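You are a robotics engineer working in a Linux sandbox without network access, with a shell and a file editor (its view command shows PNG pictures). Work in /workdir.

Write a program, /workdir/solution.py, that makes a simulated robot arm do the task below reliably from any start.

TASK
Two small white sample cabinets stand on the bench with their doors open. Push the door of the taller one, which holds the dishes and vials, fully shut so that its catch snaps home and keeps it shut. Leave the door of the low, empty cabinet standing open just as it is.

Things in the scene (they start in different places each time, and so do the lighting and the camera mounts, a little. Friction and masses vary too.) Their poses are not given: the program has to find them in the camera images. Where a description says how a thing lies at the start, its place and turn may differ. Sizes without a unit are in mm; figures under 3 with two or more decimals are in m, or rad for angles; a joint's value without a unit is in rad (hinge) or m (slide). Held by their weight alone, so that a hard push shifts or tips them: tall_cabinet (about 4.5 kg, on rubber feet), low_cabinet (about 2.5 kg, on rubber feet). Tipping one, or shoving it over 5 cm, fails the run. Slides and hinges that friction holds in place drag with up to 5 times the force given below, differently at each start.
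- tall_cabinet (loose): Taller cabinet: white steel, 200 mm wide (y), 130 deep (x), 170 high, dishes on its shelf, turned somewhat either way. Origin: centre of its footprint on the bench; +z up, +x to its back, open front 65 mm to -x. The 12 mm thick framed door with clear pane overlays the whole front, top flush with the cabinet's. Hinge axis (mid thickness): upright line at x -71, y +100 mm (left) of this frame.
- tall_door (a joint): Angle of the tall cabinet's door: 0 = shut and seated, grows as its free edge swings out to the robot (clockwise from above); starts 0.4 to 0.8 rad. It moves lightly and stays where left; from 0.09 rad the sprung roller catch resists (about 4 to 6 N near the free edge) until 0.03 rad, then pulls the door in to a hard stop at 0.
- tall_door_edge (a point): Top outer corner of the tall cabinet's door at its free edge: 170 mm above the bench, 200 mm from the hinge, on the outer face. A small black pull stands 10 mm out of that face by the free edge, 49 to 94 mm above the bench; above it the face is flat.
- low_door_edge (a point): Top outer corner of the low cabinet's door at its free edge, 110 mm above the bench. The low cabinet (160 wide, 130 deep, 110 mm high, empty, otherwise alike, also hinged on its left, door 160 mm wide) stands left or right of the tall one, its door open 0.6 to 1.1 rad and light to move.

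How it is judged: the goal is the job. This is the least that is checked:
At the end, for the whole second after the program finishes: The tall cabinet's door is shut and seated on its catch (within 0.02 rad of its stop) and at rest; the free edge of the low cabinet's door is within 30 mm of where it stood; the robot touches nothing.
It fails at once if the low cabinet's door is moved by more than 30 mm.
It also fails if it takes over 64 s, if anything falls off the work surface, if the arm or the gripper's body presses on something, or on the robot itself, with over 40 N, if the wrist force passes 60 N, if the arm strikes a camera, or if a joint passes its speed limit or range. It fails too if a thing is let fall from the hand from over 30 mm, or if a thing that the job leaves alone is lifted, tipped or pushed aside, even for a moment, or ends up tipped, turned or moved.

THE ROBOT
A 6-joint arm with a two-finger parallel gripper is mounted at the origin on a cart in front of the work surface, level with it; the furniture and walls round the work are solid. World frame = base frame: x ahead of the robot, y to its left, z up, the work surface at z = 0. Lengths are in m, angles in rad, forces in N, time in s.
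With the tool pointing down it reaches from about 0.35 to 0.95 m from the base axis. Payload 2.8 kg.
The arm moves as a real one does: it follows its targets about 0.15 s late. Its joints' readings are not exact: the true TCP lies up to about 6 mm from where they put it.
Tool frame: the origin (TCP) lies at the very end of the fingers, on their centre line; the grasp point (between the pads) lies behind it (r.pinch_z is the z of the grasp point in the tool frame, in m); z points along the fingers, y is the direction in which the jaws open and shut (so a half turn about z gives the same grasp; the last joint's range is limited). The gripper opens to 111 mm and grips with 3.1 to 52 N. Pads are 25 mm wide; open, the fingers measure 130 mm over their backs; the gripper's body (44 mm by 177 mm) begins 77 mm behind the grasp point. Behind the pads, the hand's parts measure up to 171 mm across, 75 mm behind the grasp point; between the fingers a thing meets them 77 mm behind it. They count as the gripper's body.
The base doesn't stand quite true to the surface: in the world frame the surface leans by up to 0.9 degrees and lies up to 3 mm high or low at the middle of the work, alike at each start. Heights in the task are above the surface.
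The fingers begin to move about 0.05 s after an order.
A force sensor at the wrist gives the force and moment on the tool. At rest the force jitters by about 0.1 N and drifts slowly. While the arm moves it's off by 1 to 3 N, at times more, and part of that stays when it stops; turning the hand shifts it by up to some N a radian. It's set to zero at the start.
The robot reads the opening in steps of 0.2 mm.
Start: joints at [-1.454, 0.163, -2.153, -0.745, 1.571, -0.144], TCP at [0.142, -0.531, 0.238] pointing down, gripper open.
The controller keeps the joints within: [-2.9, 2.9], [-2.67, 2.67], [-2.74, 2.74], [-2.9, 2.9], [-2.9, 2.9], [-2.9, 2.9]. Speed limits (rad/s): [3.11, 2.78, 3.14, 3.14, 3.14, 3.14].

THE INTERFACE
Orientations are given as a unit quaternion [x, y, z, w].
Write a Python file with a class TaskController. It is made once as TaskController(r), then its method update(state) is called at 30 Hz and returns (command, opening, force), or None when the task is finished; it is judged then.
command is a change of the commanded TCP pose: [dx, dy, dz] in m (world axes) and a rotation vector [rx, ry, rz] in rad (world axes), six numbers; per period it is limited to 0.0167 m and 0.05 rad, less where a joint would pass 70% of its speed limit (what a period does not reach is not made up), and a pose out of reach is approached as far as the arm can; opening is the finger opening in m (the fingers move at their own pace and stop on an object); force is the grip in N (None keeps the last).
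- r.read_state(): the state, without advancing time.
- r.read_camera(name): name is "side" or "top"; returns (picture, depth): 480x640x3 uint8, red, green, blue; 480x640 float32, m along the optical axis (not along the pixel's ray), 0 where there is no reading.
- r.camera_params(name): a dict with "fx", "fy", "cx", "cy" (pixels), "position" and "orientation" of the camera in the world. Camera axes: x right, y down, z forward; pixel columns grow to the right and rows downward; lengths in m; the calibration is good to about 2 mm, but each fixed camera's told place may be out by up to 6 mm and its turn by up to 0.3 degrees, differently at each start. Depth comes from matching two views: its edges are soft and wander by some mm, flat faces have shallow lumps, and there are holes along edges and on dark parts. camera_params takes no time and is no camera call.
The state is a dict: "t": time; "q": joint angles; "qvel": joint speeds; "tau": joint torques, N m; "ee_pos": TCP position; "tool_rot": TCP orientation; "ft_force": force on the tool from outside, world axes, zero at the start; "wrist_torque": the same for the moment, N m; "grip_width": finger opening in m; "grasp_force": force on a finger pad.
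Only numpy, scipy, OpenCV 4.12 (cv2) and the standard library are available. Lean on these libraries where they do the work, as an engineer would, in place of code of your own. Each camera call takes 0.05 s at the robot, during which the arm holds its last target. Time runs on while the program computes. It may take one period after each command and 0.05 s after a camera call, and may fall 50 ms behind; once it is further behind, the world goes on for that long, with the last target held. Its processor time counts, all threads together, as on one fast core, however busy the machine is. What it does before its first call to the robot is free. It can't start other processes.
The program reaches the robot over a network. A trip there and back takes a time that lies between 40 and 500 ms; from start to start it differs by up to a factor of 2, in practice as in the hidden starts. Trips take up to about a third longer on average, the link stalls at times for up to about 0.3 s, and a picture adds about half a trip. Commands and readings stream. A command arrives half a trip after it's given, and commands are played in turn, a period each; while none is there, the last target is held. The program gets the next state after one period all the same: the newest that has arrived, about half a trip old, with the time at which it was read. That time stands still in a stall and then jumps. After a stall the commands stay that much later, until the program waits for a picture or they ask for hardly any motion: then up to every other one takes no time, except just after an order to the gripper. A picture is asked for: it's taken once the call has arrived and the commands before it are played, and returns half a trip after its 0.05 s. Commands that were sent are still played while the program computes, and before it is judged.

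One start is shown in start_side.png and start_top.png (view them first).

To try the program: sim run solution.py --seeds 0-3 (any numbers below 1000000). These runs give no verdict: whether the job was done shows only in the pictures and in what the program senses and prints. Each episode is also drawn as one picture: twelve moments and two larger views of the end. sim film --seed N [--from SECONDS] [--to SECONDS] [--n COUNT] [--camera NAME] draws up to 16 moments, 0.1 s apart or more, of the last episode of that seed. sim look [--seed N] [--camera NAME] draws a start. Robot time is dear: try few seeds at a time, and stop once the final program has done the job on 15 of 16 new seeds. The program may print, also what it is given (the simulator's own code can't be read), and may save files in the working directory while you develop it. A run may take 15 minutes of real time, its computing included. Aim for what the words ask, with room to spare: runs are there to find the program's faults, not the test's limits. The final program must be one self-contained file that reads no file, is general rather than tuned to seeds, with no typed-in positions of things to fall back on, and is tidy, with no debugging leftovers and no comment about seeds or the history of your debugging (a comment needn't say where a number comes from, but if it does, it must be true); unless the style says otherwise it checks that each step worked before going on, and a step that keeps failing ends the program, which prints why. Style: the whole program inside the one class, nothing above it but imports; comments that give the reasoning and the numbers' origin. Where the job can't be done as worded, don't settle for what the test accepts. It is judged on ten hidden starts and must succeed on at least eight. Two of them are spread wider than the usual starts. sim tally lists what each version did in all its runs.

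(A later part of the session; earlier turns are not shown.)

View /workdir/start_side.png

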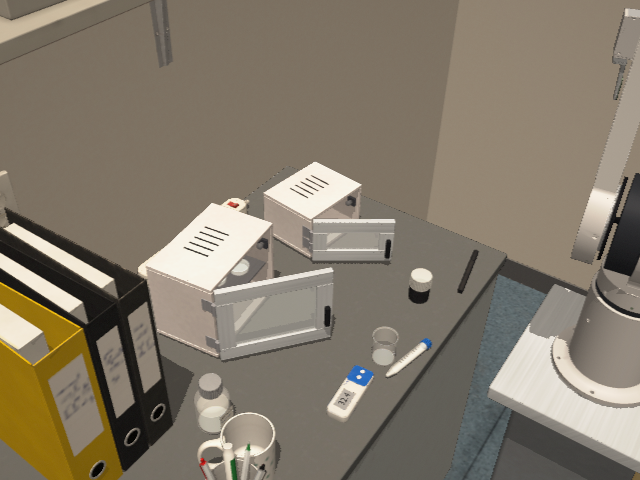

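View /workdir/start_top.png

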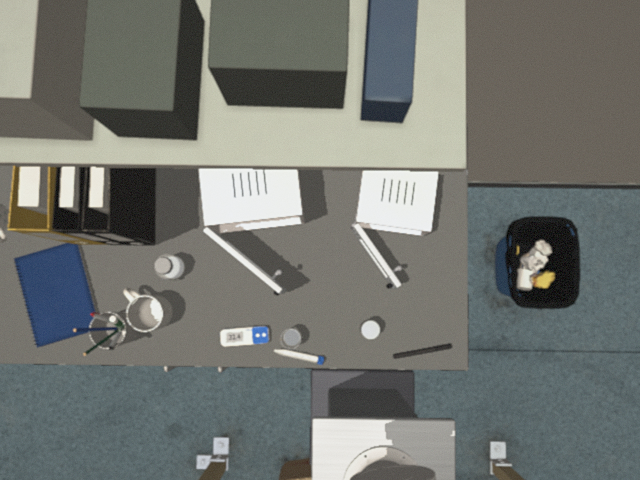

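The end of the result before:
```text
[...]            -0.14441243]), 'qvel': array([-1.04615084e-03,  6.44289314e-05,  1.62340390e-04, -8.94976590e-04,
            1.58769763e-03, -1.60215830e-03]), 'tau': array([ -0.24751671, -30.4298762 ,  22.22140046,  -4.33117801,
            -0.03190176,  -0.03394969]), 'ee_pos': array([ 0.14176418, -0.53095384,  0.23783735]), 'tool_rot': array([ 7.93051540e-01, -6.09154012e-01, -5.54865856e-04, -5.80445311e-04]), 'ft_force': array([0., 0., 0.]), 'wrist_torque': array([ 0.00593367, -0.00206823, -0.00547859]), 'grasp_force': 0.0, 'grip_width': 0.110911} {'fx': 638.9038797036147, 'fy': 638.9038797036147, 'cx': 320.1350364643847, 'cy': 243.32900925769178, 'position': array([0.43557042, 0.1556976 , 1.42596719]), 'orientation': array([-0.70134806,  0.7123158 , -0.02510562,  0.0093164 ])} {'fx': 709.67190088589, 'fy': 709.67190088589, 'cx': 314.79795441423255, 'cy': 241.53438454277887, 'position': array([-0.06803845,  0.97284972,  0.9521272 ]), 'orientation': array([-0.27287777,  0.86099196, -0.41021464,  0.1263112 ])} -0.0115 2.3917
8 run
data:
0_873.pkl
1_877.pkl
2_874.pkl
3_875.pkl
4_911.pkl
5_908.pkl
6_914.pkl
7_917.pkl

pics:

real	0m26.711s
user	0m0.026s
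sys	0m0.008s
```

```bash
cd /workdir; cat > v.py <<'E'
import pickle,glob,numpy as np,cv2
from scipy.spatial.transform import Rotation as R
def cloud(dep,p):
    v,u=np.mgrid[:480,:640]
    P=np.dstack([(u-p['cx'])/p['fx']*dep,(v-p['cy'])/p['fy']*dep,dep])
    return P@R.from_quat(p['orientation']).as_matrix().T+p['position']
if __name__=='__main__':
  T=[];S=[];H=[]
  for f in sorted(glob.glob('data/*.pkl')):
    d=pickle.load(open(f,'rb'))
    T.append(d['top'][0][0][100:400,60:540,::-1]);S.append(d['side'][0][0][100:480,40:520,::-1])
    P=cloud(d['top'][0][1],d['topp'])
    h=cv2.applyColorMap(np.clip(P[...,2]/.2*255,0,255).astype('u1'),cv2.COLORMAP_TURBO);h[d['top'][0][1]==0]=0
    H.append(h[100:400,60:540])
  for n,L in(('T',T),('S',S),('H',H)):
    L=L+[L[0]*0]
    cv2.imwrite(n+'.png',np.vstack([np.hstack(L[i:i+3]) for i in(0,3,6)]))
E
python3 v.py
```

View /workdir/T.png

View /workdir/S.png

View /workdir/H.png

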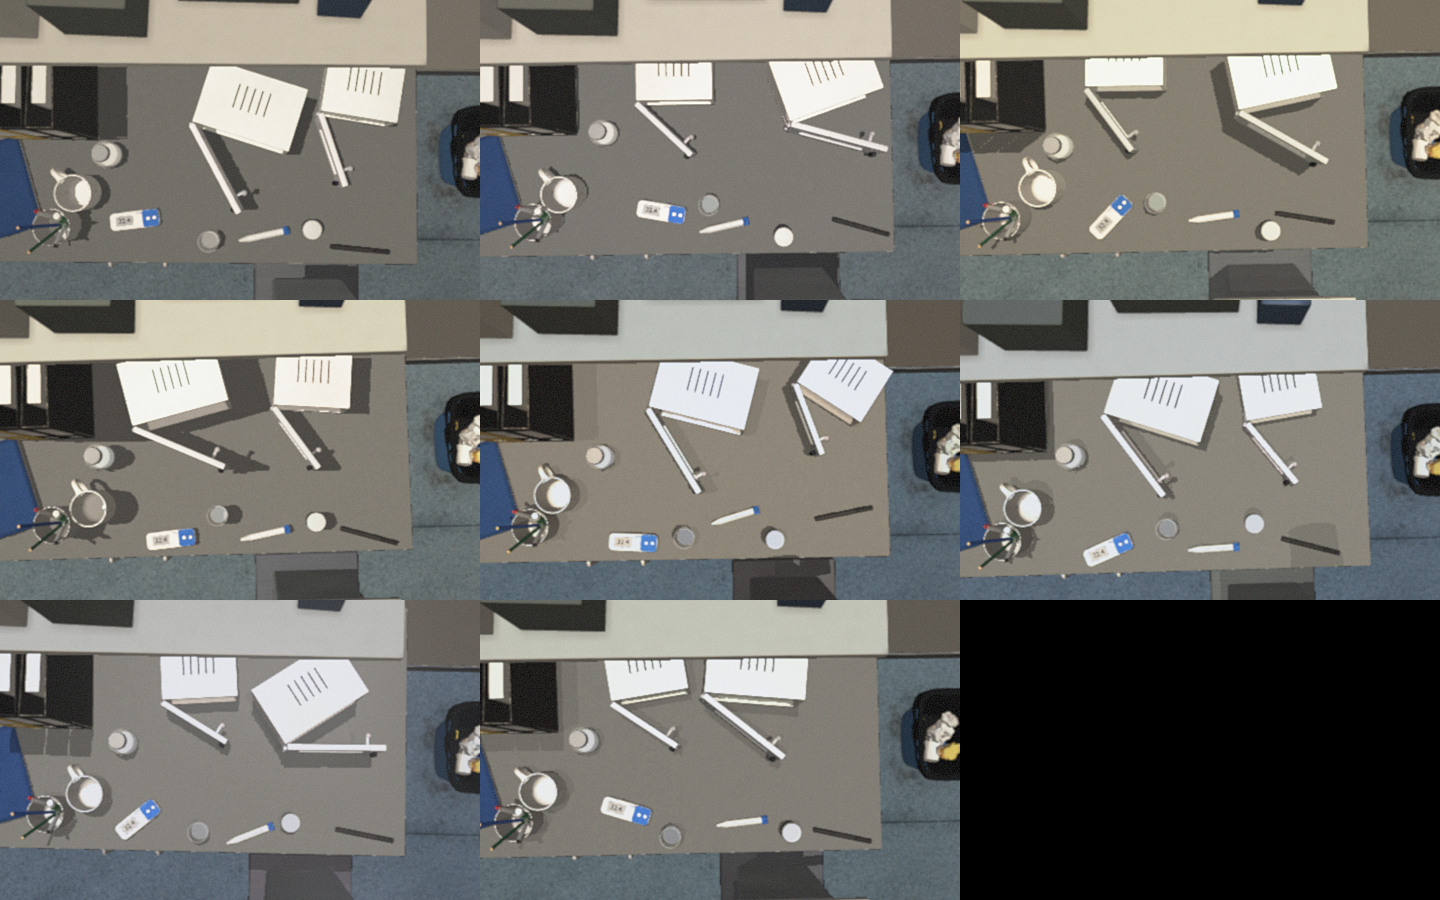

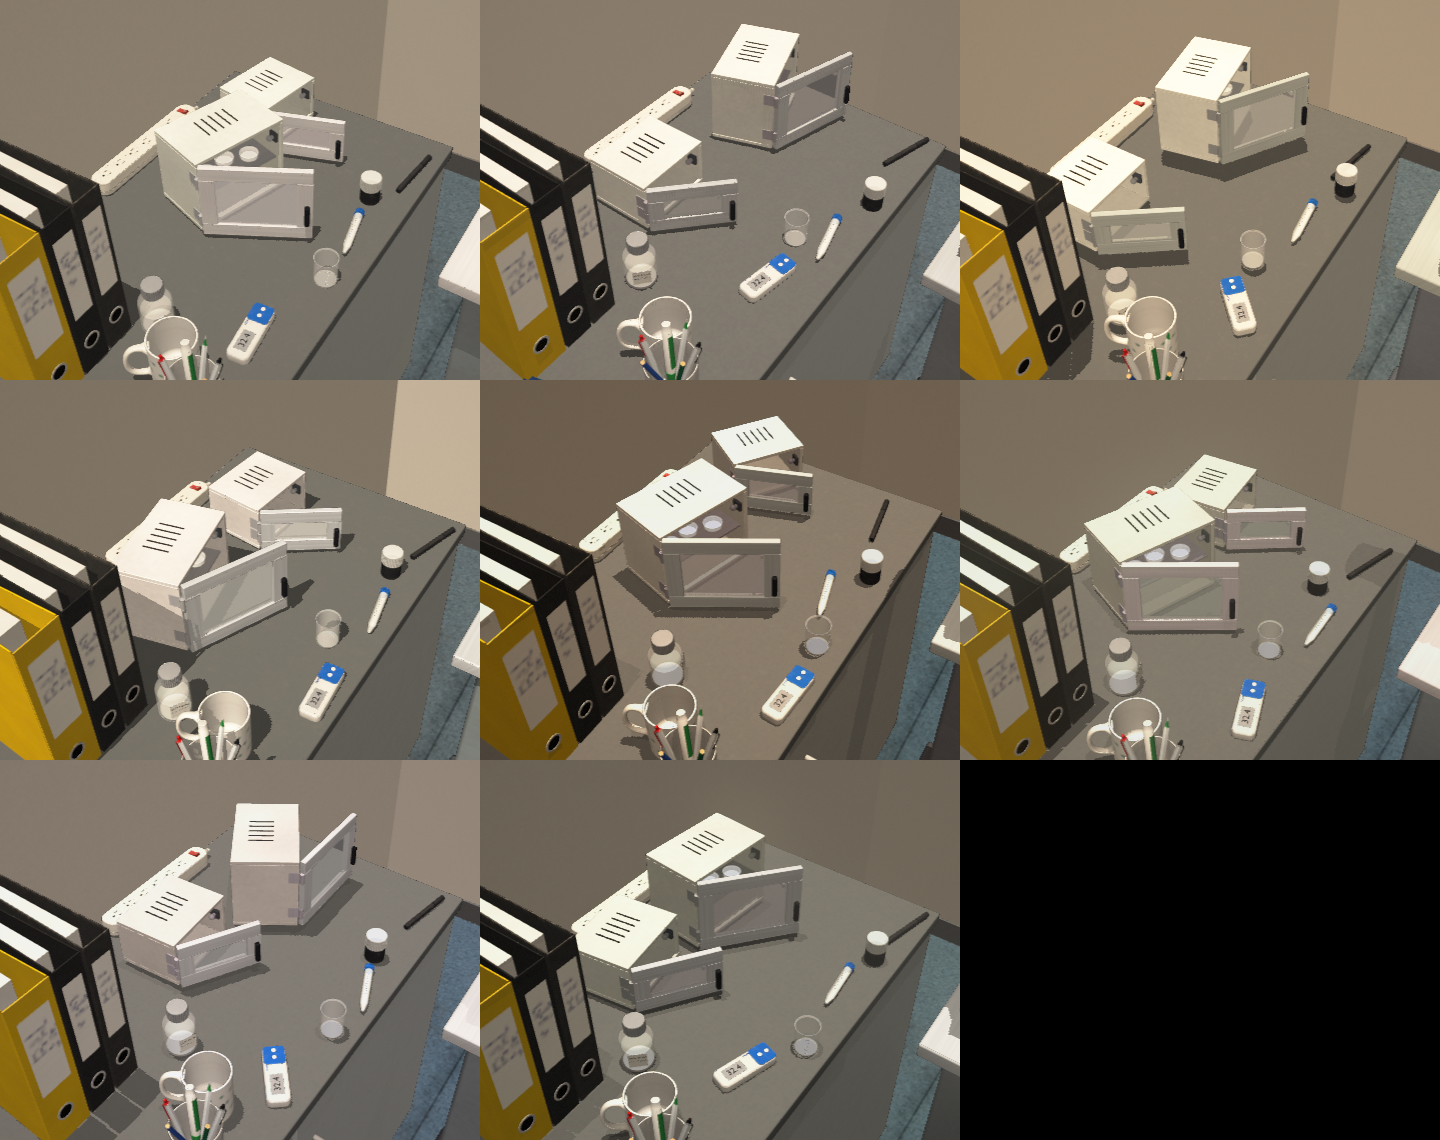

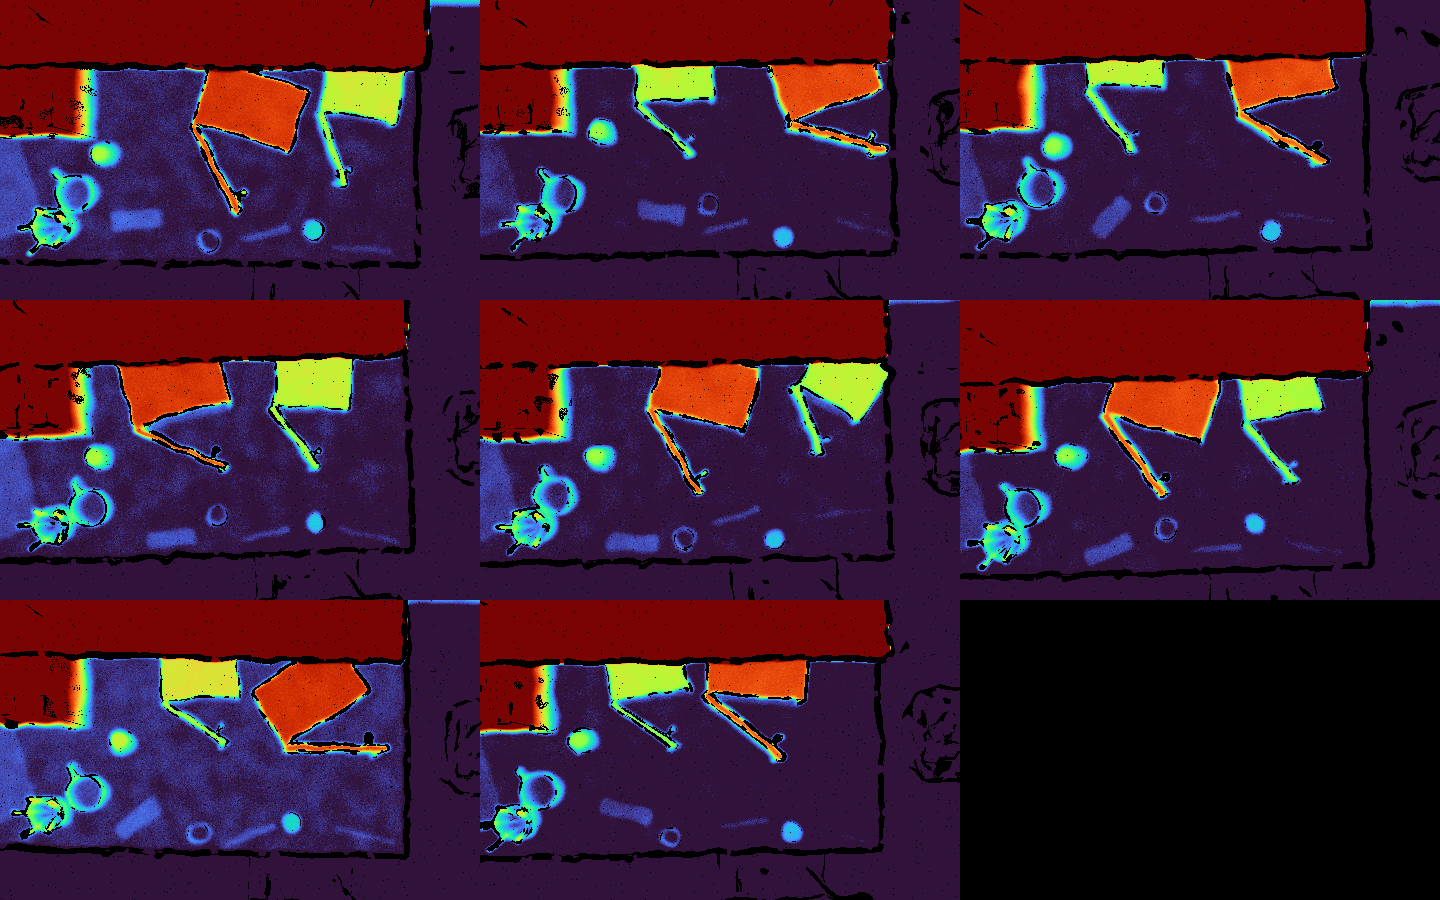

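```bash
cd /workdir; cat > g.py <<'E'
from v import *
for f in sorted(glob.glob('data/*.pkl')):
    d=pickle.load(open(f,'rb'))
    dep=d['top'][0][1];P=cloud(dep,d['topp'])[dep>0]
    s=P[(P[:,2]>.35)&(P[:,0]>.4)&(P[:,0]<.72)&(abs(P[:,1])<.15)]
    t=P[(abs(P[:,2]-.17)<.01)&(P[:,0]>.3)&(P[:,0]<.9)&(abs(P[:,1])<.37)]
    b=P[(abs(P[:,2])<.01)&(P[:,0]>.2)]
    print(f,'shelf',np.percentile(s[:,0],[1,50]).round(3),np.percentile(s[:,2],[5,50,95]).round(3),'tall',np.percentile(t,[1,50,99],axis=0).round(3).T.tolist(),'bench',np.percentile(b,[.5,99.5],axis=0).round(2).T.tolist())
    print((d['top'][0][1]-d['top'][1][1])[(dep>0)&(d['top'][1][1]>0)].std())
d=pickle.load(open(sorted(glob.glob('data/*.pkl'))[1],'rb'))
im=np.zeros((900,1400,3),'u1')
for c,col in(('top',(0,255,0)),('side',(0,0,255))):
    dep=d[c][0][1];P=cloud(dep,d[c+'p'])[dep>0]
    u=((P[:,0]+.2)*1000).astype(int);v=(850-P[:,2]*1000).astype(int);k=(u>=0)&(u<1400)&(v>=0)&(v<900)
    im[v[k],u[k]]=col
cv2.imwrite('xz.png',im)
cv2.imwrite('z.png',np.vstack([cv2.resize(d['top'][0][0][140:280,340:490,::-1],None,fx=5,fy=5,interpolation=cv2.INTER_NEAREST),cv2.resize(d['side'][0][0][110:260,260:430,::-1],(750,660),interpolation=cv2.INTER_NEAREST)]))
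E
python3 g.py
```

View /workdir/xz.png

View /workdir/z.png

```bash
cd /workdir; ls -R run pics; sim film --help; sim look --camera x
```

```text
data/0_873.pkl shelf [0.585 0.654] [0.662 0.666 0.803] tall [[0.438, 0.595, 0.842], [-0.325, 0.176, 0.282], [0.161, 0.173, 0.179]] bench [[0.27, 0.84], [-0.31, 0.88], [-0.01, 0.01]]
0.008894496
data/1_877.pkl shelf [0.584 0.653] [0.659 0.663 0.8  ] tall [[0.517, 0.622, 0.845], [-0.347, -0.023, 0.072], [0.16, 0.167, 0.178]] bench [[0.27, 0.84], [-0.33, 0.88], [-0.01, 0.01]]
0.009050844
data/2_874.pkl shelf [0.578 0.647] [0.656 0.66  0.797] tall [[0.563, 0.618, 0.837], [-0.339, 0.023, 0.116], [0.16, 0.166, 0.178]] bench [[0.27, 0.84], [-0.32, 0.86], [-0.01, 0.01]]
0.0087959105
data/3_875.pkl shelf [0.586 0.654] [0.662 0.666 0.803] tall [[0.565, 0.626, 0.846], [-0.342, 0.294, 0.369], [0.161, 0.173, 0.179]] bench [[0.27, 0.84], [-0.36, 0.88], [-0.01, 0.01]]
0.00868473
data/4_911.pkl shelf [0.581 0.651] [0.657 0.661 0.797] tall [[0.549, 0.617, 0.84], [-0.341, 0.202, 0.317], [0.161, 0.168, 0.178]] bench [[0.27, 0.84], [-0.34, 0.87], [-0.01, 0.01]]
0.008899675
data/5_908.pkl shelf [0.577 0.647] [0.655 0.659 0.796] tall [[0.543, 0.611, 0.831], [-0.337, 0.238, 0.355], [0.161, 0.168, 0.178]] bench [[0.27, 0.83], [-0.32, 0.85], [-0.01, 0.01]]
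0.008260502
data/6_914.pkl shelf [0.581 0.65 ] [0.665 0.669 0.805] tall [[0.492, 0.6, 0.843], [-0.329, 0.042, 0.139], [0.161, 0.175, 0.18]] bench [[0.27, 0.84], [-0.37, 0.86], [-0.01, 0.01]]
0.008451329
data/7_917.pkl shelf [0.582 0.65 ] [0.657 0.662 0.799] tall [[0.573, 0.63, 0.847], [-0.349, 0.075, 0.185], [0.16, 0.167, 0.179]] bench [[0.27, 0.84], [-0.37, 0.83], [-0.01, 0.01]]
0.008664519
```

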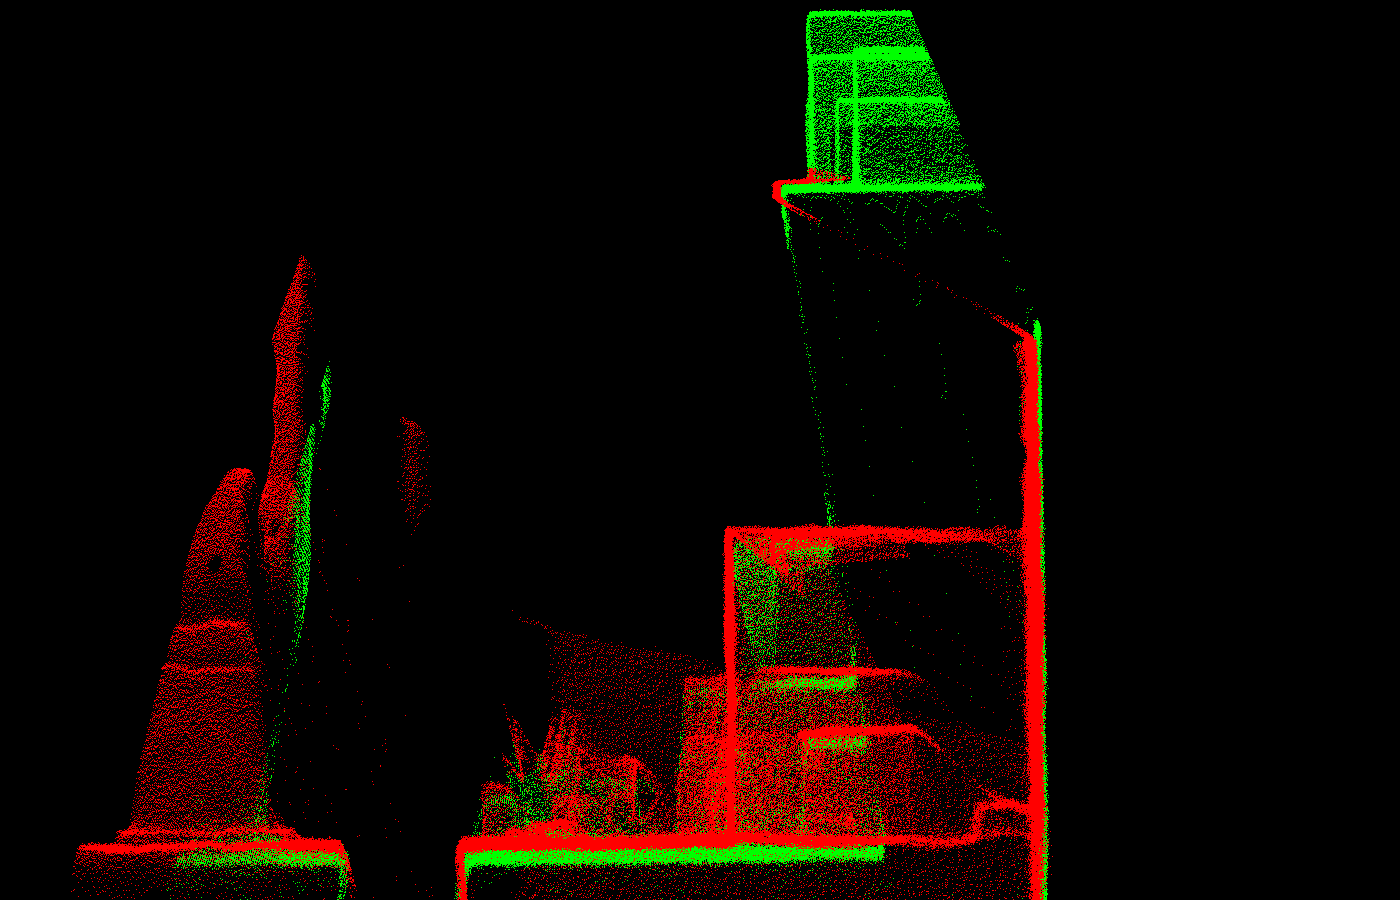

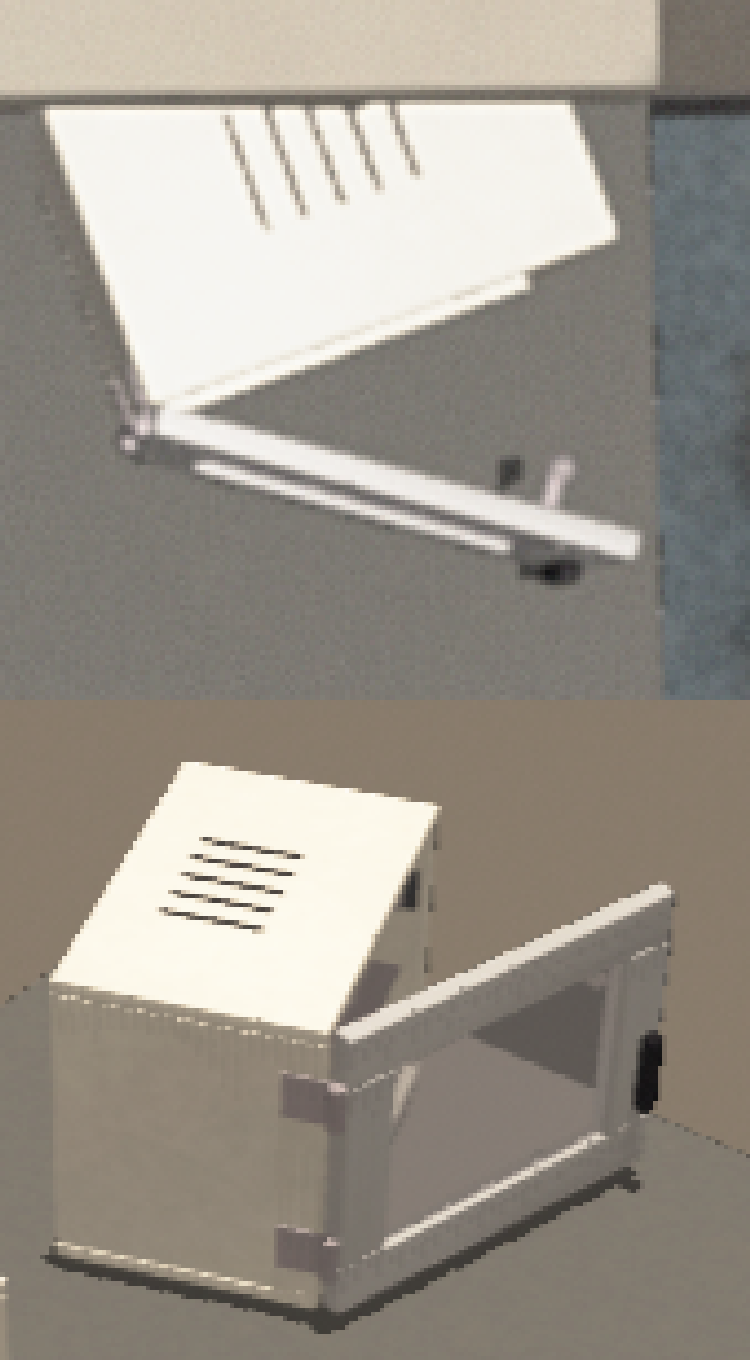

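```text
pics:
usage: sim film [-h] [--seed SEED] [--from START] [--to STOP] [--n N]
                [--camera CAMERA]

options:
  -h, --help       show this help message and exit
  --seed SEED
  --from START
  --to STOP
  --n N
  --camera CAMERA
ls: cannot access 'run': No such file or directory
refused: cameras: side, top
```

```bash
cd /workdir; cat > solution.py <<'E'
import cv2
import numpy as np
from scipy import ndimage, optimize
from scipy.spatial.transform import Rotation


class TaskController:
    WIDTH, DEPTH, HEIGHT = 0.200, 0.130, 0.170
    DOOR_THICK = 0.012
    CATCH_START, CATCH_OVER = 0.09, 0.03
    CELL = 0.002
    MAP_LOW, MAP_HIGH = np.array([0.25, -0.60]), np.array([0.95, 0.60])

    PUSH_RADIUS = 0.175
    PUSH_DEPTH = 0.028
    HALF_PAD = 0.0125
    DT = 1 / 30

    def __init__(self, r):
        self.r = r
        self.state = r.read_state()
        self.pos = np.array(self.state["ee_pos"], float)
        self.rot = Rotation.from_quat(self.state["tool_rot"])
        self.job = self.run()

    def update(self, state):
        self.state = state
        try:
            return next(self.job, None)
        except RuntimeError as why:
            print("Stopped:", why)
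            return None

    @staticmethod
    def turn(angle):
        c, s = np.cos(angle), np.sin(angle)
        return np.array([[c, -s], [s, c]])

    def look(self, name):
        picture, depth = self.r.read_camera(name)
        cam = self.r.camera_params(name)
        origin = np.asarray(cam["position"])
        axes = Rotation.from_quat(cam["orientation"]).as_matrix()
        v, u = np.indices(depth.shape)
        rays = np.dstack([(u - cam["cx"]) / cam["fx"], (v - cam["cy"]) / cam["fy"], np.ones(depth.shape)])
        cloud = (rays * depth[..., None]) @ axes.T + origin
        sample = cloud[::4, ::4][depth[::4, ::4] > 0]
        sample = sample[np.all((sample[:, :2] > self.MAP_LOW) & (sample[:, :2] < self.MAP_HIGH), axis=1)]
        design = np.c_[sample[:, :2], np.ones(len(sample))]
        bench = np.zeros(3)
        for band in (0.025, 0.012, 0.006, 0.004):
            near = np.abs(sample[:, 2] - design @ bench) < band
            if near.sum() < 300:
                raise RuntimeError(f"the {name} camera does not see the bench")
            bench = np.linalg.lstsq(design[near], sample[near, 2], rcond=None)[0]
        above = cloud[..., 2] - cloud[..., :2] @ bench[:2] - bench[2] - self.HEIGHT
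        above[depth <= 0] = np.nan

        x, y = np.meshgrid(*(np.arange(a, b, self.CELL) for a, b in zip(self.MAP_LOW, self.MAP_HIGH)), indexing="ij")
        seen = (np.dstack([x, y, bench[0] * x + bench[1] * y + bench[2] + self.HEIGHT]) - origin) @ axes
        u = (cam["fx"] * seen[..., 0] / seen[..., 2] + cam["cx"]).astype(np.float32)
        v = (cam["fy"] * seen[..., 1] / seen[..., 2] + cam["cy"]).astype(np.float32)
        above = cv2.remap(above.astype(np.float32), u, v, cv2.INTER_NEAREST, borderValue=np.nan)
        grey = cv2.remap(cv2.cvtColor(picture, cv2.COLOR_RGB2GRAY).astype(np.float32), u, v, cv2.INTER_LINEAR)
        solid = (np.abs(above) < 0.025).astype(np.float32) - (above < -0.035)
        hidden = ndimage.binary_dilation(above > 0.04, iterations=5)
        solid[hidden] = 0
        return {"solid": solid, "grey": grey, "hidden": hidden, "bench": bench}

    def sample(self, layer, points):
        return ndimage.map_coordinates(layer, ((points - self.MAP_LOW) / self.CELL).T, order=1)

    def find_cabinet(self, solid):
        half = 110
        cells = np.stack(np.mgrid[-half:half + 1, -half:half + 1], -1) * self.CELL
        best = (-np.inf,)
        for yaw in np.arange(-1.0, 1.01, 0.04):
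            local = cells @ self.turn(yaw)
            out = np.max(np.abs(local) - [self.DEPTH / 2, self.WIDTH / 2], axis=-1)
            template = np.where(out < 0, 1, np.where(out < 0.02, -1, 0)).astype(np.float32)
            score = cv2.filter2D(solid, -1, template[35:-35,35:-35], borderType=cv2.BORDER_CONSTANT)
            _, peak, _, (j, i) = cv2.minMaxLoc(score)
            if peak > best[0]:
                best = (peak, self.MAP_LOW + self.CELL * np.array([i, j]), yaw)
        peak, centre, yaw = best
        hinge = centre + self.turn(yaw) @ [-(self.DEPTH + self.DOOR_THICK) / 2, self.WIDTH / 2]
        return hinge, yaw, peak

    def find_door(self, solid, hinge, yaw):
        angles = np.arange(0.15, 1.4, 0.01)
        strip = np.array([(a, -b) for a in (-0.004, 0, 0.004) for b in np.linspace(0.07, 0.19, 40)])
        cover = [np.mean(self.sample(solid, hinge + strip @ self.turn(yaw - a).T)) for a in angles]
        cover = ndimage.gaussian_filter1d(cover, 2)
        return angles[np.argmax(cover)], cover.max()

    def outline(self, pose, shut=False):
        t = self.DOOR_THICK / 2
        def edge(a, b, normal, angle):
            rot = self.turn(angle).T
            n = int(np.linalg.norm(np.subtract(a, b)) / 0.003)
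            return pose[:2] + np.linspace(a, b, n) @ rot, np.tile(normal @ rot, (n, 1))
        body, door = pose[2], pose[2] - pose[3]
        W, D = self.WIDTH, self.DEPTH
        edges = [edge((t, 0), (t + D, 0), (0, 1), body), edge((t, -W), (t + D, -W), (0, -1), body),
                 edge((t + D, 0), (t + D, -W), (1, 0), body),
                 edge((-t, -0.02), (-t, -W), (-1, 0), door), edge((-t, -W), (t, -W), (0, -1), door)]
        if not shut:
            edges += [edge((t, -0.03), (t, -W), (-1, 0), body), edge((t, -0.03), (t, -W), (1, 0), door)]
        return [np.vstack(part) for part in zip(*edges)]

    def refine(self, view, pose, shut=False):
        visible = self.sample(view["hidden"].astype(np.float32), self.outline(pose, shut)[0]) < 0.5
        scale = np.array([1, 1, 1 / self.WIDTH, 1 / self.WIDTH])
        for layer, gap, blur in ((view["solid"], 0.005, 1.5), (view["grey"], 0.002, 0.7)):
            layer = ndimage.gaussian_filter(layer, blur)
            def cost(p):
                points, normals = (a[visible] for a in self.outline(p, shut))
                return np.mean(self.sample(layer, points + gap * normals) - self.sample(layer, points - gap * normals))
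            simplex = pose + np.vstack([np.zeros(4), np.diag(scale * gap)])
            fit = optimize.minimize(cost, pose, method="Nelder-Mead", options={"initial_simplex": simplex, "xatol": 3e-4, "fatol": np.inf})
            pose = fit.x
            print('   ',pose.round(4),fit.fun,fit.nfev)
        return pose

    def run(self):
        yield
E
cat > t.py <<'E'
import pickle,glob,numpy as np,cv2,time
from solution import TaskController as T
class Rb:
    def __init__(s,d,i=0):s.d=d;s.i=i
    def read_state(s):return s.d['st']
    def read_camera(s,c):return s.d[c][s.i]
    def camera_params(s,c):return s.d[c+'p']
def draw(c,v,pose,shut=False,k=4):
    im=cv2.cvtColor(cv2.resize(v['grey'],None,fx=k,fy=k,interpolation=cv2.INTER_CUBIC).clip(0,255).astype('u1'),cv2.COLOR_GRAY2BGR)
    for p in c.outline(pose,shut)[0]:
        i,j=((p-c.MAP_LOW)/c.CELL+.5)*k-.5;cv2.circle(im,(int(round(j)),int(round(i))),1,(0,0,255),-1)
    i,j=((pose[:2]-c.MAP_LOW)/c.CELL*k).astype(int)
    im=cv2.copyMakeBorder(im,600,600,600,600,0)
    return im[i+200:i+800,j+120:j+720][::-1,::-1]
if __name__=='__main__':
  L=[]
  for f in sorted(glob.glob('data/*.pkl')):
    d=pickle.load(open(f,'rb'));c=T(Rb(d));t=time.time()
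    top=c.look('top');side=c.look('side')
    h,y,p=c.find_cabinet(top['solid']+side['solid']);a,cv=c.find_door(top['solid'],h,y)
    print(f,h.round(3),round(y,2),p,a,cv,top['bench'].round(4),side['bench'].round(4))
    pose=c.refine(top,np.r_[h,y,a]);print(time.time()-t)
    c.refine(side,np.r_[h,y,a])
    L.append(draw(c,top,pose))
  L+=[L[0]*0]
  cv2.imwrite('o.png',np.vstack([np.hstack(L[i:i+3]) for i in(0,3,6)]))
E
python3 t.py
```

View /workdir/o.png

```text
data/0_873.pkl [0.551 0.3  ] -0.28 14816.0 0.7700000000000006 0.42755914 [ 0.0066  0.007  -0.0026] [ 0.0129  0.0057 -0.0178]
    [ 0.5589  0.2968 -0.3108  0.7772] -1.206599235534668 96
    [ 0.5582  0.299  -0.3049  0.7745] -70.45024871826172 82
1.5128777027130127
    [ 0.5513  0.305  -0.3297  0.7428] -0.7556959986686707 208
    [ 0.552   0.3017 -0.3024  0.7647] -45.54658889770508 97
data/1_877.pkl [0.54  0.052] 0.28 12379.0 0.5400000000000004 0.50620234 [ 0.0103  0.0006 -0.0095] [0.0122 0.0001 0.0025]
    [0.5423 0.0509 0.2934 0.5783] -1.368551254272461 90
    [0.5403 0.046  0.3267 0.6031] -62.02145004272461 143
1.475862741470337
    [0.5415 0.0489 0.2926 0.5411] -0.4051906168460846 76
    [0.5336 0.0562 0.3289 0.5968] -69.49050903320312 162
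data/2_874.pkl [0.545 0.106] 0.2 12182.0 0.7100000000000005 0.46048906 [ 0.0128  0.0083 -0.0113] [ 0.0157  0.0042 -0.0058]
    [0.5484 0.1073 0.1957 0.7236] -1.217330813407898 139
    [0.5497 0.1059 0.1912 0.7224] -66.19461059570312 106
1.4829366207122803
    [0.5461 0.1134 0.1534 0.6755] -0.6603453755378723 126
    [0.5474 0.1021 0.1907 0.7125] -56.77467727661133 157
data/3_875.pkl [0.541 0.404] 0.24 13283.0 0.6700000000000005 0.21933728 [ 0.0122  0.0074 -0.0061] [ 0.02    0.0087 -0.0183]
    [0.5424 0.4022 0.2417 0.6805] -1.1852645874023438 100
    [0.5416 0.4052 0.2387 0.6633] -87.8653335571289 104
1.34529447555542
    [0.5425 0.413  0.2275 0.649 ] -0.7249723076820374 166
    [0.5448 0.4107 0.2356 0.657 ] -54.53726577758789 125
data/4_911.pkl [0.581 0.336] -0.28 14225.0 0.7300000000000005 0.26799545 [ 0.009   0.0051 -0.0073] [ 0.0108  0.0082 -0.0103]
    [ 0.5852  0.3317 -0.2954  0.7492] -1.106113314628601 89
    [ 0.5826  0.3329 -0.2654  0.7757] -62.88215255737305 95
1.307199478149414
    [ 0.5829  0.3363 -0.2862  0.7349] -0.7640119194984436 118
    [ 0.5839  0.3314 -0.259   0.7771] -79.82819366455078 137
data/5_908.pkl [0.591 0.373] -0.36 13726.0 0.5900000000000004 0.4056747 [ 0.0057  0.0052 -0.0072] [ 0.0133  0.0063 -0.0134]
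    [ 0.5905  0.3711 -0.3389  0.6215] -1.2924542427062988 118
    [ 0.5872  0.3715 -0.3311  0.6223] -66.33028411865234 96
1.5746870040893555
    [ 0.5879  0.3739 -0.3291  0.5989] -0.7856335639953613 95
    [ 0.5899  0.3714 -0.3238  0.6141] -59.69915771484375 98
data/6_914.pkl [0.495 0.089] 0.56 13954.0 0.5600000000000004 0.31002143 [0.0109 0.0028 0.0001] [ 0.0167  0.0054 -0.0103]
    [0.4926 0.0831 0.5971 0.5843] -1.1887092590332031 132
    [0.4927 0.085  0.5837 0.5663] -60.65574645996094 90
1.4623196125030518
    [0.4918 0.0981 0.6038 0.6603] -0.7049220204353333 209
    [0.4885 0.0972 0.5839 0.6931] -26.313432693481445 98
data/7_917.pkl [0.589 0.197] -0.08 11287.0 0.5700000000000004 0.36674434 [ 0.0157  0.0081 -0.0142] [ 0.0126  0.0049 -0.0065]
    [ 0.5944  0.1947 -0.0862  0.6069] -1.2980581521987915 140
    [ 0.5945  0.1976 -0.0928  0.5872] -80.73736572265625 97
1.7950739860534668
    [ 0.5896  0.2095 -0.0777  0.5784] -0.7082357406616211 134
    [ 0.5917  0.2031 -0.09    0.5833] -78.71788024902344 111
```

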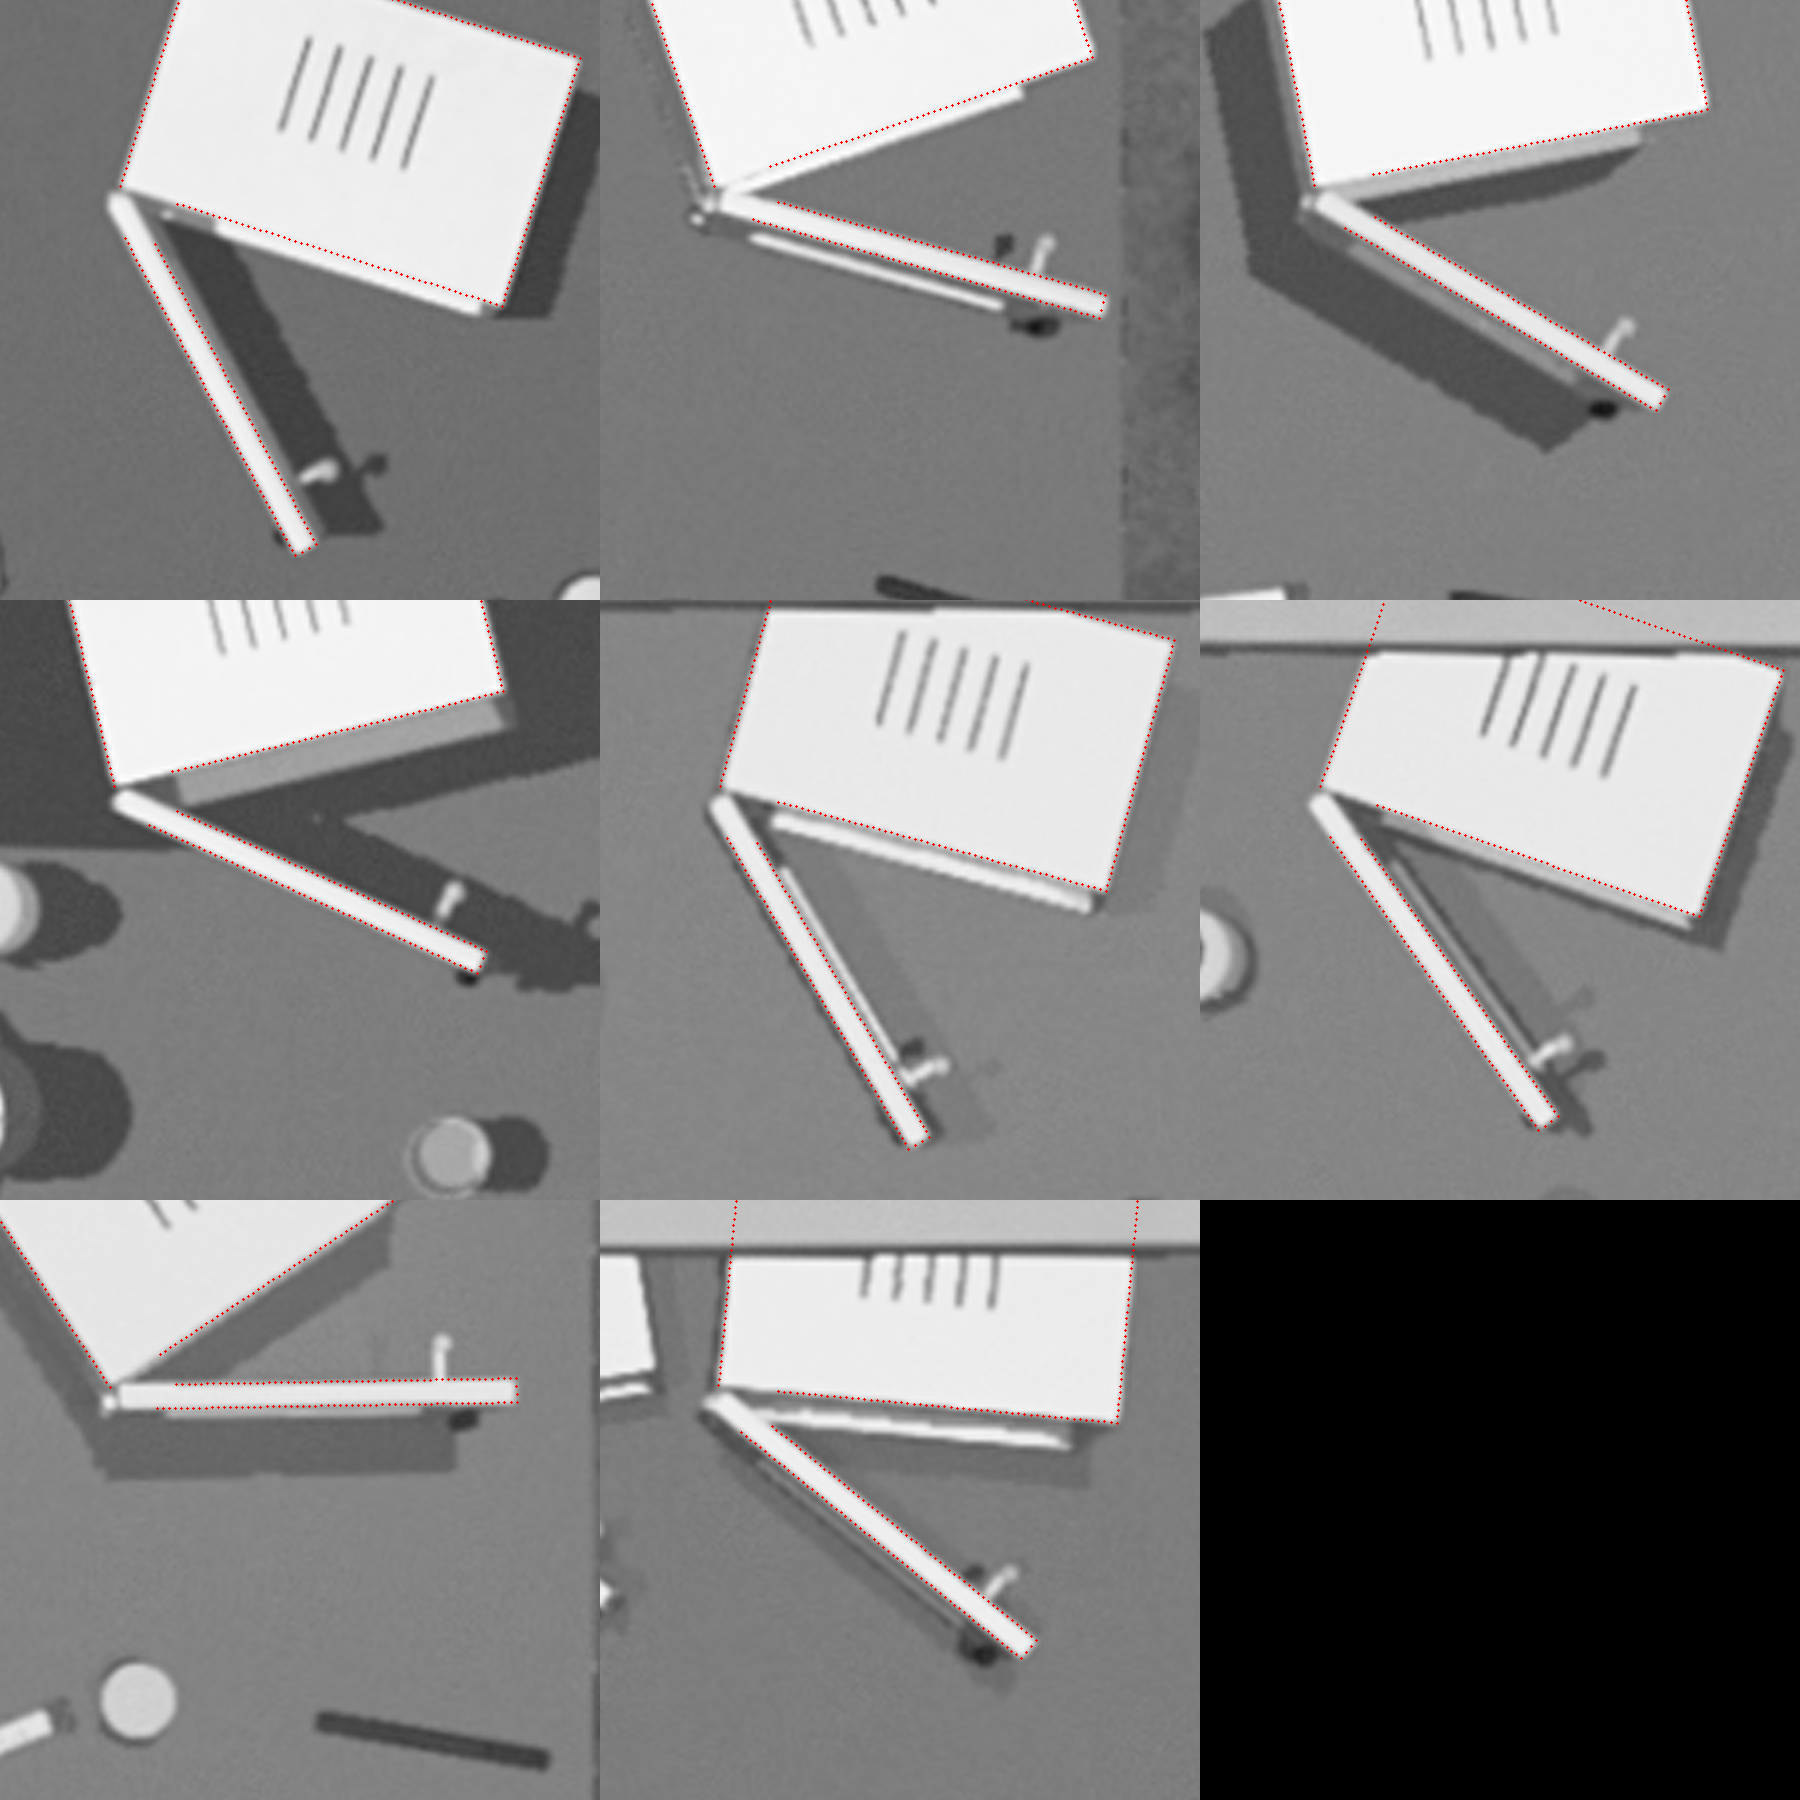

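```bash
cd /workdir; cat > hov.py <<'E'
import numpy as np,pickle
from scipy.spatial.transform import Rotation as R
class TaskController:
    def __init__(s,r): s.r=r; s.g=s.run(); s.log=[]
    def update(s,st):
        s.st=st; s.log.append(st); return next(s.g,None)
    def run(s):
        p=s.st['ee_pos'].copy(); r0=np.hypot(*p[:2]);a0=np.arctan2(p[1],p[0]);z0=p[2];y=0
        for i in range(1,121):
            u=i/120;u=u*u*(3-2*u);r=r0+(0.46-r0)*u;a=a0+(0.2-a0)*u
            n=np.array([r*np.cos(a),r*np.sin(a),z0]);yield np.r_[n-p,0,0,1.31*u-y],0.0,20;p=n;y=1.31*u
        for i in range(40): yield np.zeros(6),0.,None
        d={c:[s.r.read_camera(c)] for c in('top','side')}
        for c in('top','side'):d[c+'p']=s.r.camera_params(c)
        d['log']=s.log;pickle.dump(d,open('hov.pkl','wb'));print(p,s.st)
E
sim run hov.py --seeds 0; cat > g.py <<'E'
from v import *
d=pickle.load(open('hov.pkl','rb'))
im=np.zeros((1000,1280,3),'u1')
for c,col in(('top',(0,255,0)),('side',(0,0,255))):
    dep=d[c][0][1];P=cloud(dep,d[c+'p'])[dep>0]
    u=((P[:,0]+.2)*1000).astype(int);v=(950-P[:,2]*1000).astype(int);k=(u>=0)&(u<1280)&(v>=0)&(v<1000)
    im[v[k],u[k]]=col
cv2.imwrite('xz.png',np.vstack([np.hstack([d[c][0][0][...,::-1] for c in('top','side')]),im]))
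print(np.array([np.r_[s['t'],s['ft_force'],s['grip_width']] for s in d['log'][::6]]).round(3))
E
python3 g.py
```

View /workdir/xz.png

```text
seed 0: ran (8.01 s)
  peaks (forces smoothed over 0.04 s; joint_speed as a share of its limit): {'wrist_N': 0.62, 'joint_speed': 0.18}
  printed:
    [0.45083063 0.09138789 0.23784711] {'t': 5.0667, 'q': array([ 0.02599152, -0.04565171, -2.38134146, -0.76506876,  1.57080294,
            0.0261537 ]), 'qvel': array([-2.24845712e-03,  9.40050504e-04, -1.55152843e-04, -1.07482056e-03,
            1.92344276e-04, -7.54341062e-05]), 'tau': array([ 1.45492147e+01, -3.57912602e+01,  5.19539933e+00, -7.01193390e+00,
            2.33340982e-02,  7.10017715e-01]), 'ee_pos': array([0.45095477, 0.09089191, 0.23852527]), 'tool_rot': array([ 9.99999993e-01, -8.10876016e-05,  8.75479678e-05, -5.58838787e-06]), 'ft_force': array([-5.15378881, -2.63383342, -0.12823246]), 'wrist_torque': array([-0.0801037 ,  0.1779129 ,  0.04768442]), 'grasp_force': 0.0, 'grip_width': 0.000394}
seed 0 drawn, picture: /workdir/pics/film_9_0.png
1 run
[[ 0.000e+00  0.000e+00  0.000e+00  0.000e+00  1.110e-01]
 [ 0.000e+00  0.000e+00  0.000e+00  0.000e+00  1.110e-01]
 [ 2.080e-01 -3.000e-03  6.000e-03  1.800e-02  1.110e-01]
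 [ 3.920e-01  1.400e-02 -1.100e-02 -1.300e-02  1.020e-01]
 [ 5.750e-01 -9.500e-01  4.640e-01 -6.600e-01  8.000e-02]
 [ 7.500e-01 -1.339e+00 -9.950e-01  8.920e-01  5.900e-02]
 [ 9.500e-01 -9.970e-01 -6.170e-01 -6.010e-01  3.400e-02]
 [ 1.200e+00 -1.680e-01  6.690e-01 -3.840e-01  4.000e-03]
 [ 1.367e+00 -1.194e+00  1.327e+00 -7.270e-01  0.000e+00]
 [ 1.608e+00 -1.450e+00  1.085e+00  5.970e-01  0.000e+00]
 [ 1.758e+00 -2.002e+00  4.170e-01 -8.070e-01  0.000e+00]
 [ 1.925e+00 -1.022e+00  1.580e-01 -1.400e-02  0.000e+00]
 [ 2.217e+00 -3.606e+00 -1.123e+00  2.700e-01  0.000e+00]
 [ 2.400e+00 -2.901e+00 -7.000e-01 -8.170e-01  0.000e+00]
 [ 2.567e+00 -3.249e+00 -9.520e-01  4.070e-01  0.000e+00]
 [ 2.750e+00 -2.937e+00  7.200e-02 -1.132e+00  0.000e+00]
 [ 2.992e+00 -4.125e+00 -2.430e+00  1.550e-01  0.000e+00]
 [ 3.142e+00 -4.295e+00 -1.289e+00  6.900e-02  0.000e+00]
 [ 3.358e+00 -4.601e+00 -2.513e+00 -4.480e-01  0.000e+00]
 [ 3.542e+00 -4.272e+00 -2.123e+00 -1.270e+00  0.000e+00]
 [ 3.783e+00 -4.827e+00 -2.364e+00  5.590e-01  0.000e+00]
 [ 4.017e+00 -5.203e+00 -1.952e+00  1.970e-01  0.000e+00]
 [ 4.167e+00 -5.219e+00 -2.967e+00 -1.080e-01  0.000e+00]
 [ 4.383e+00 -5.608e+00 -2.269e+00 -2.410e-01  0.000e+00]
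 [ 4.608e+00 -5.186e+00 -2.575e+00 -8.900e-02  0.000e+00]
 [ 4.775e+00 -5.165e+00 -2.661e+00 -8.900e-02  0.000e+00]
 [ 4.967e+00 -5.100e+00 -2.586e+00 -7.000e-02  0.000e+00]]
```

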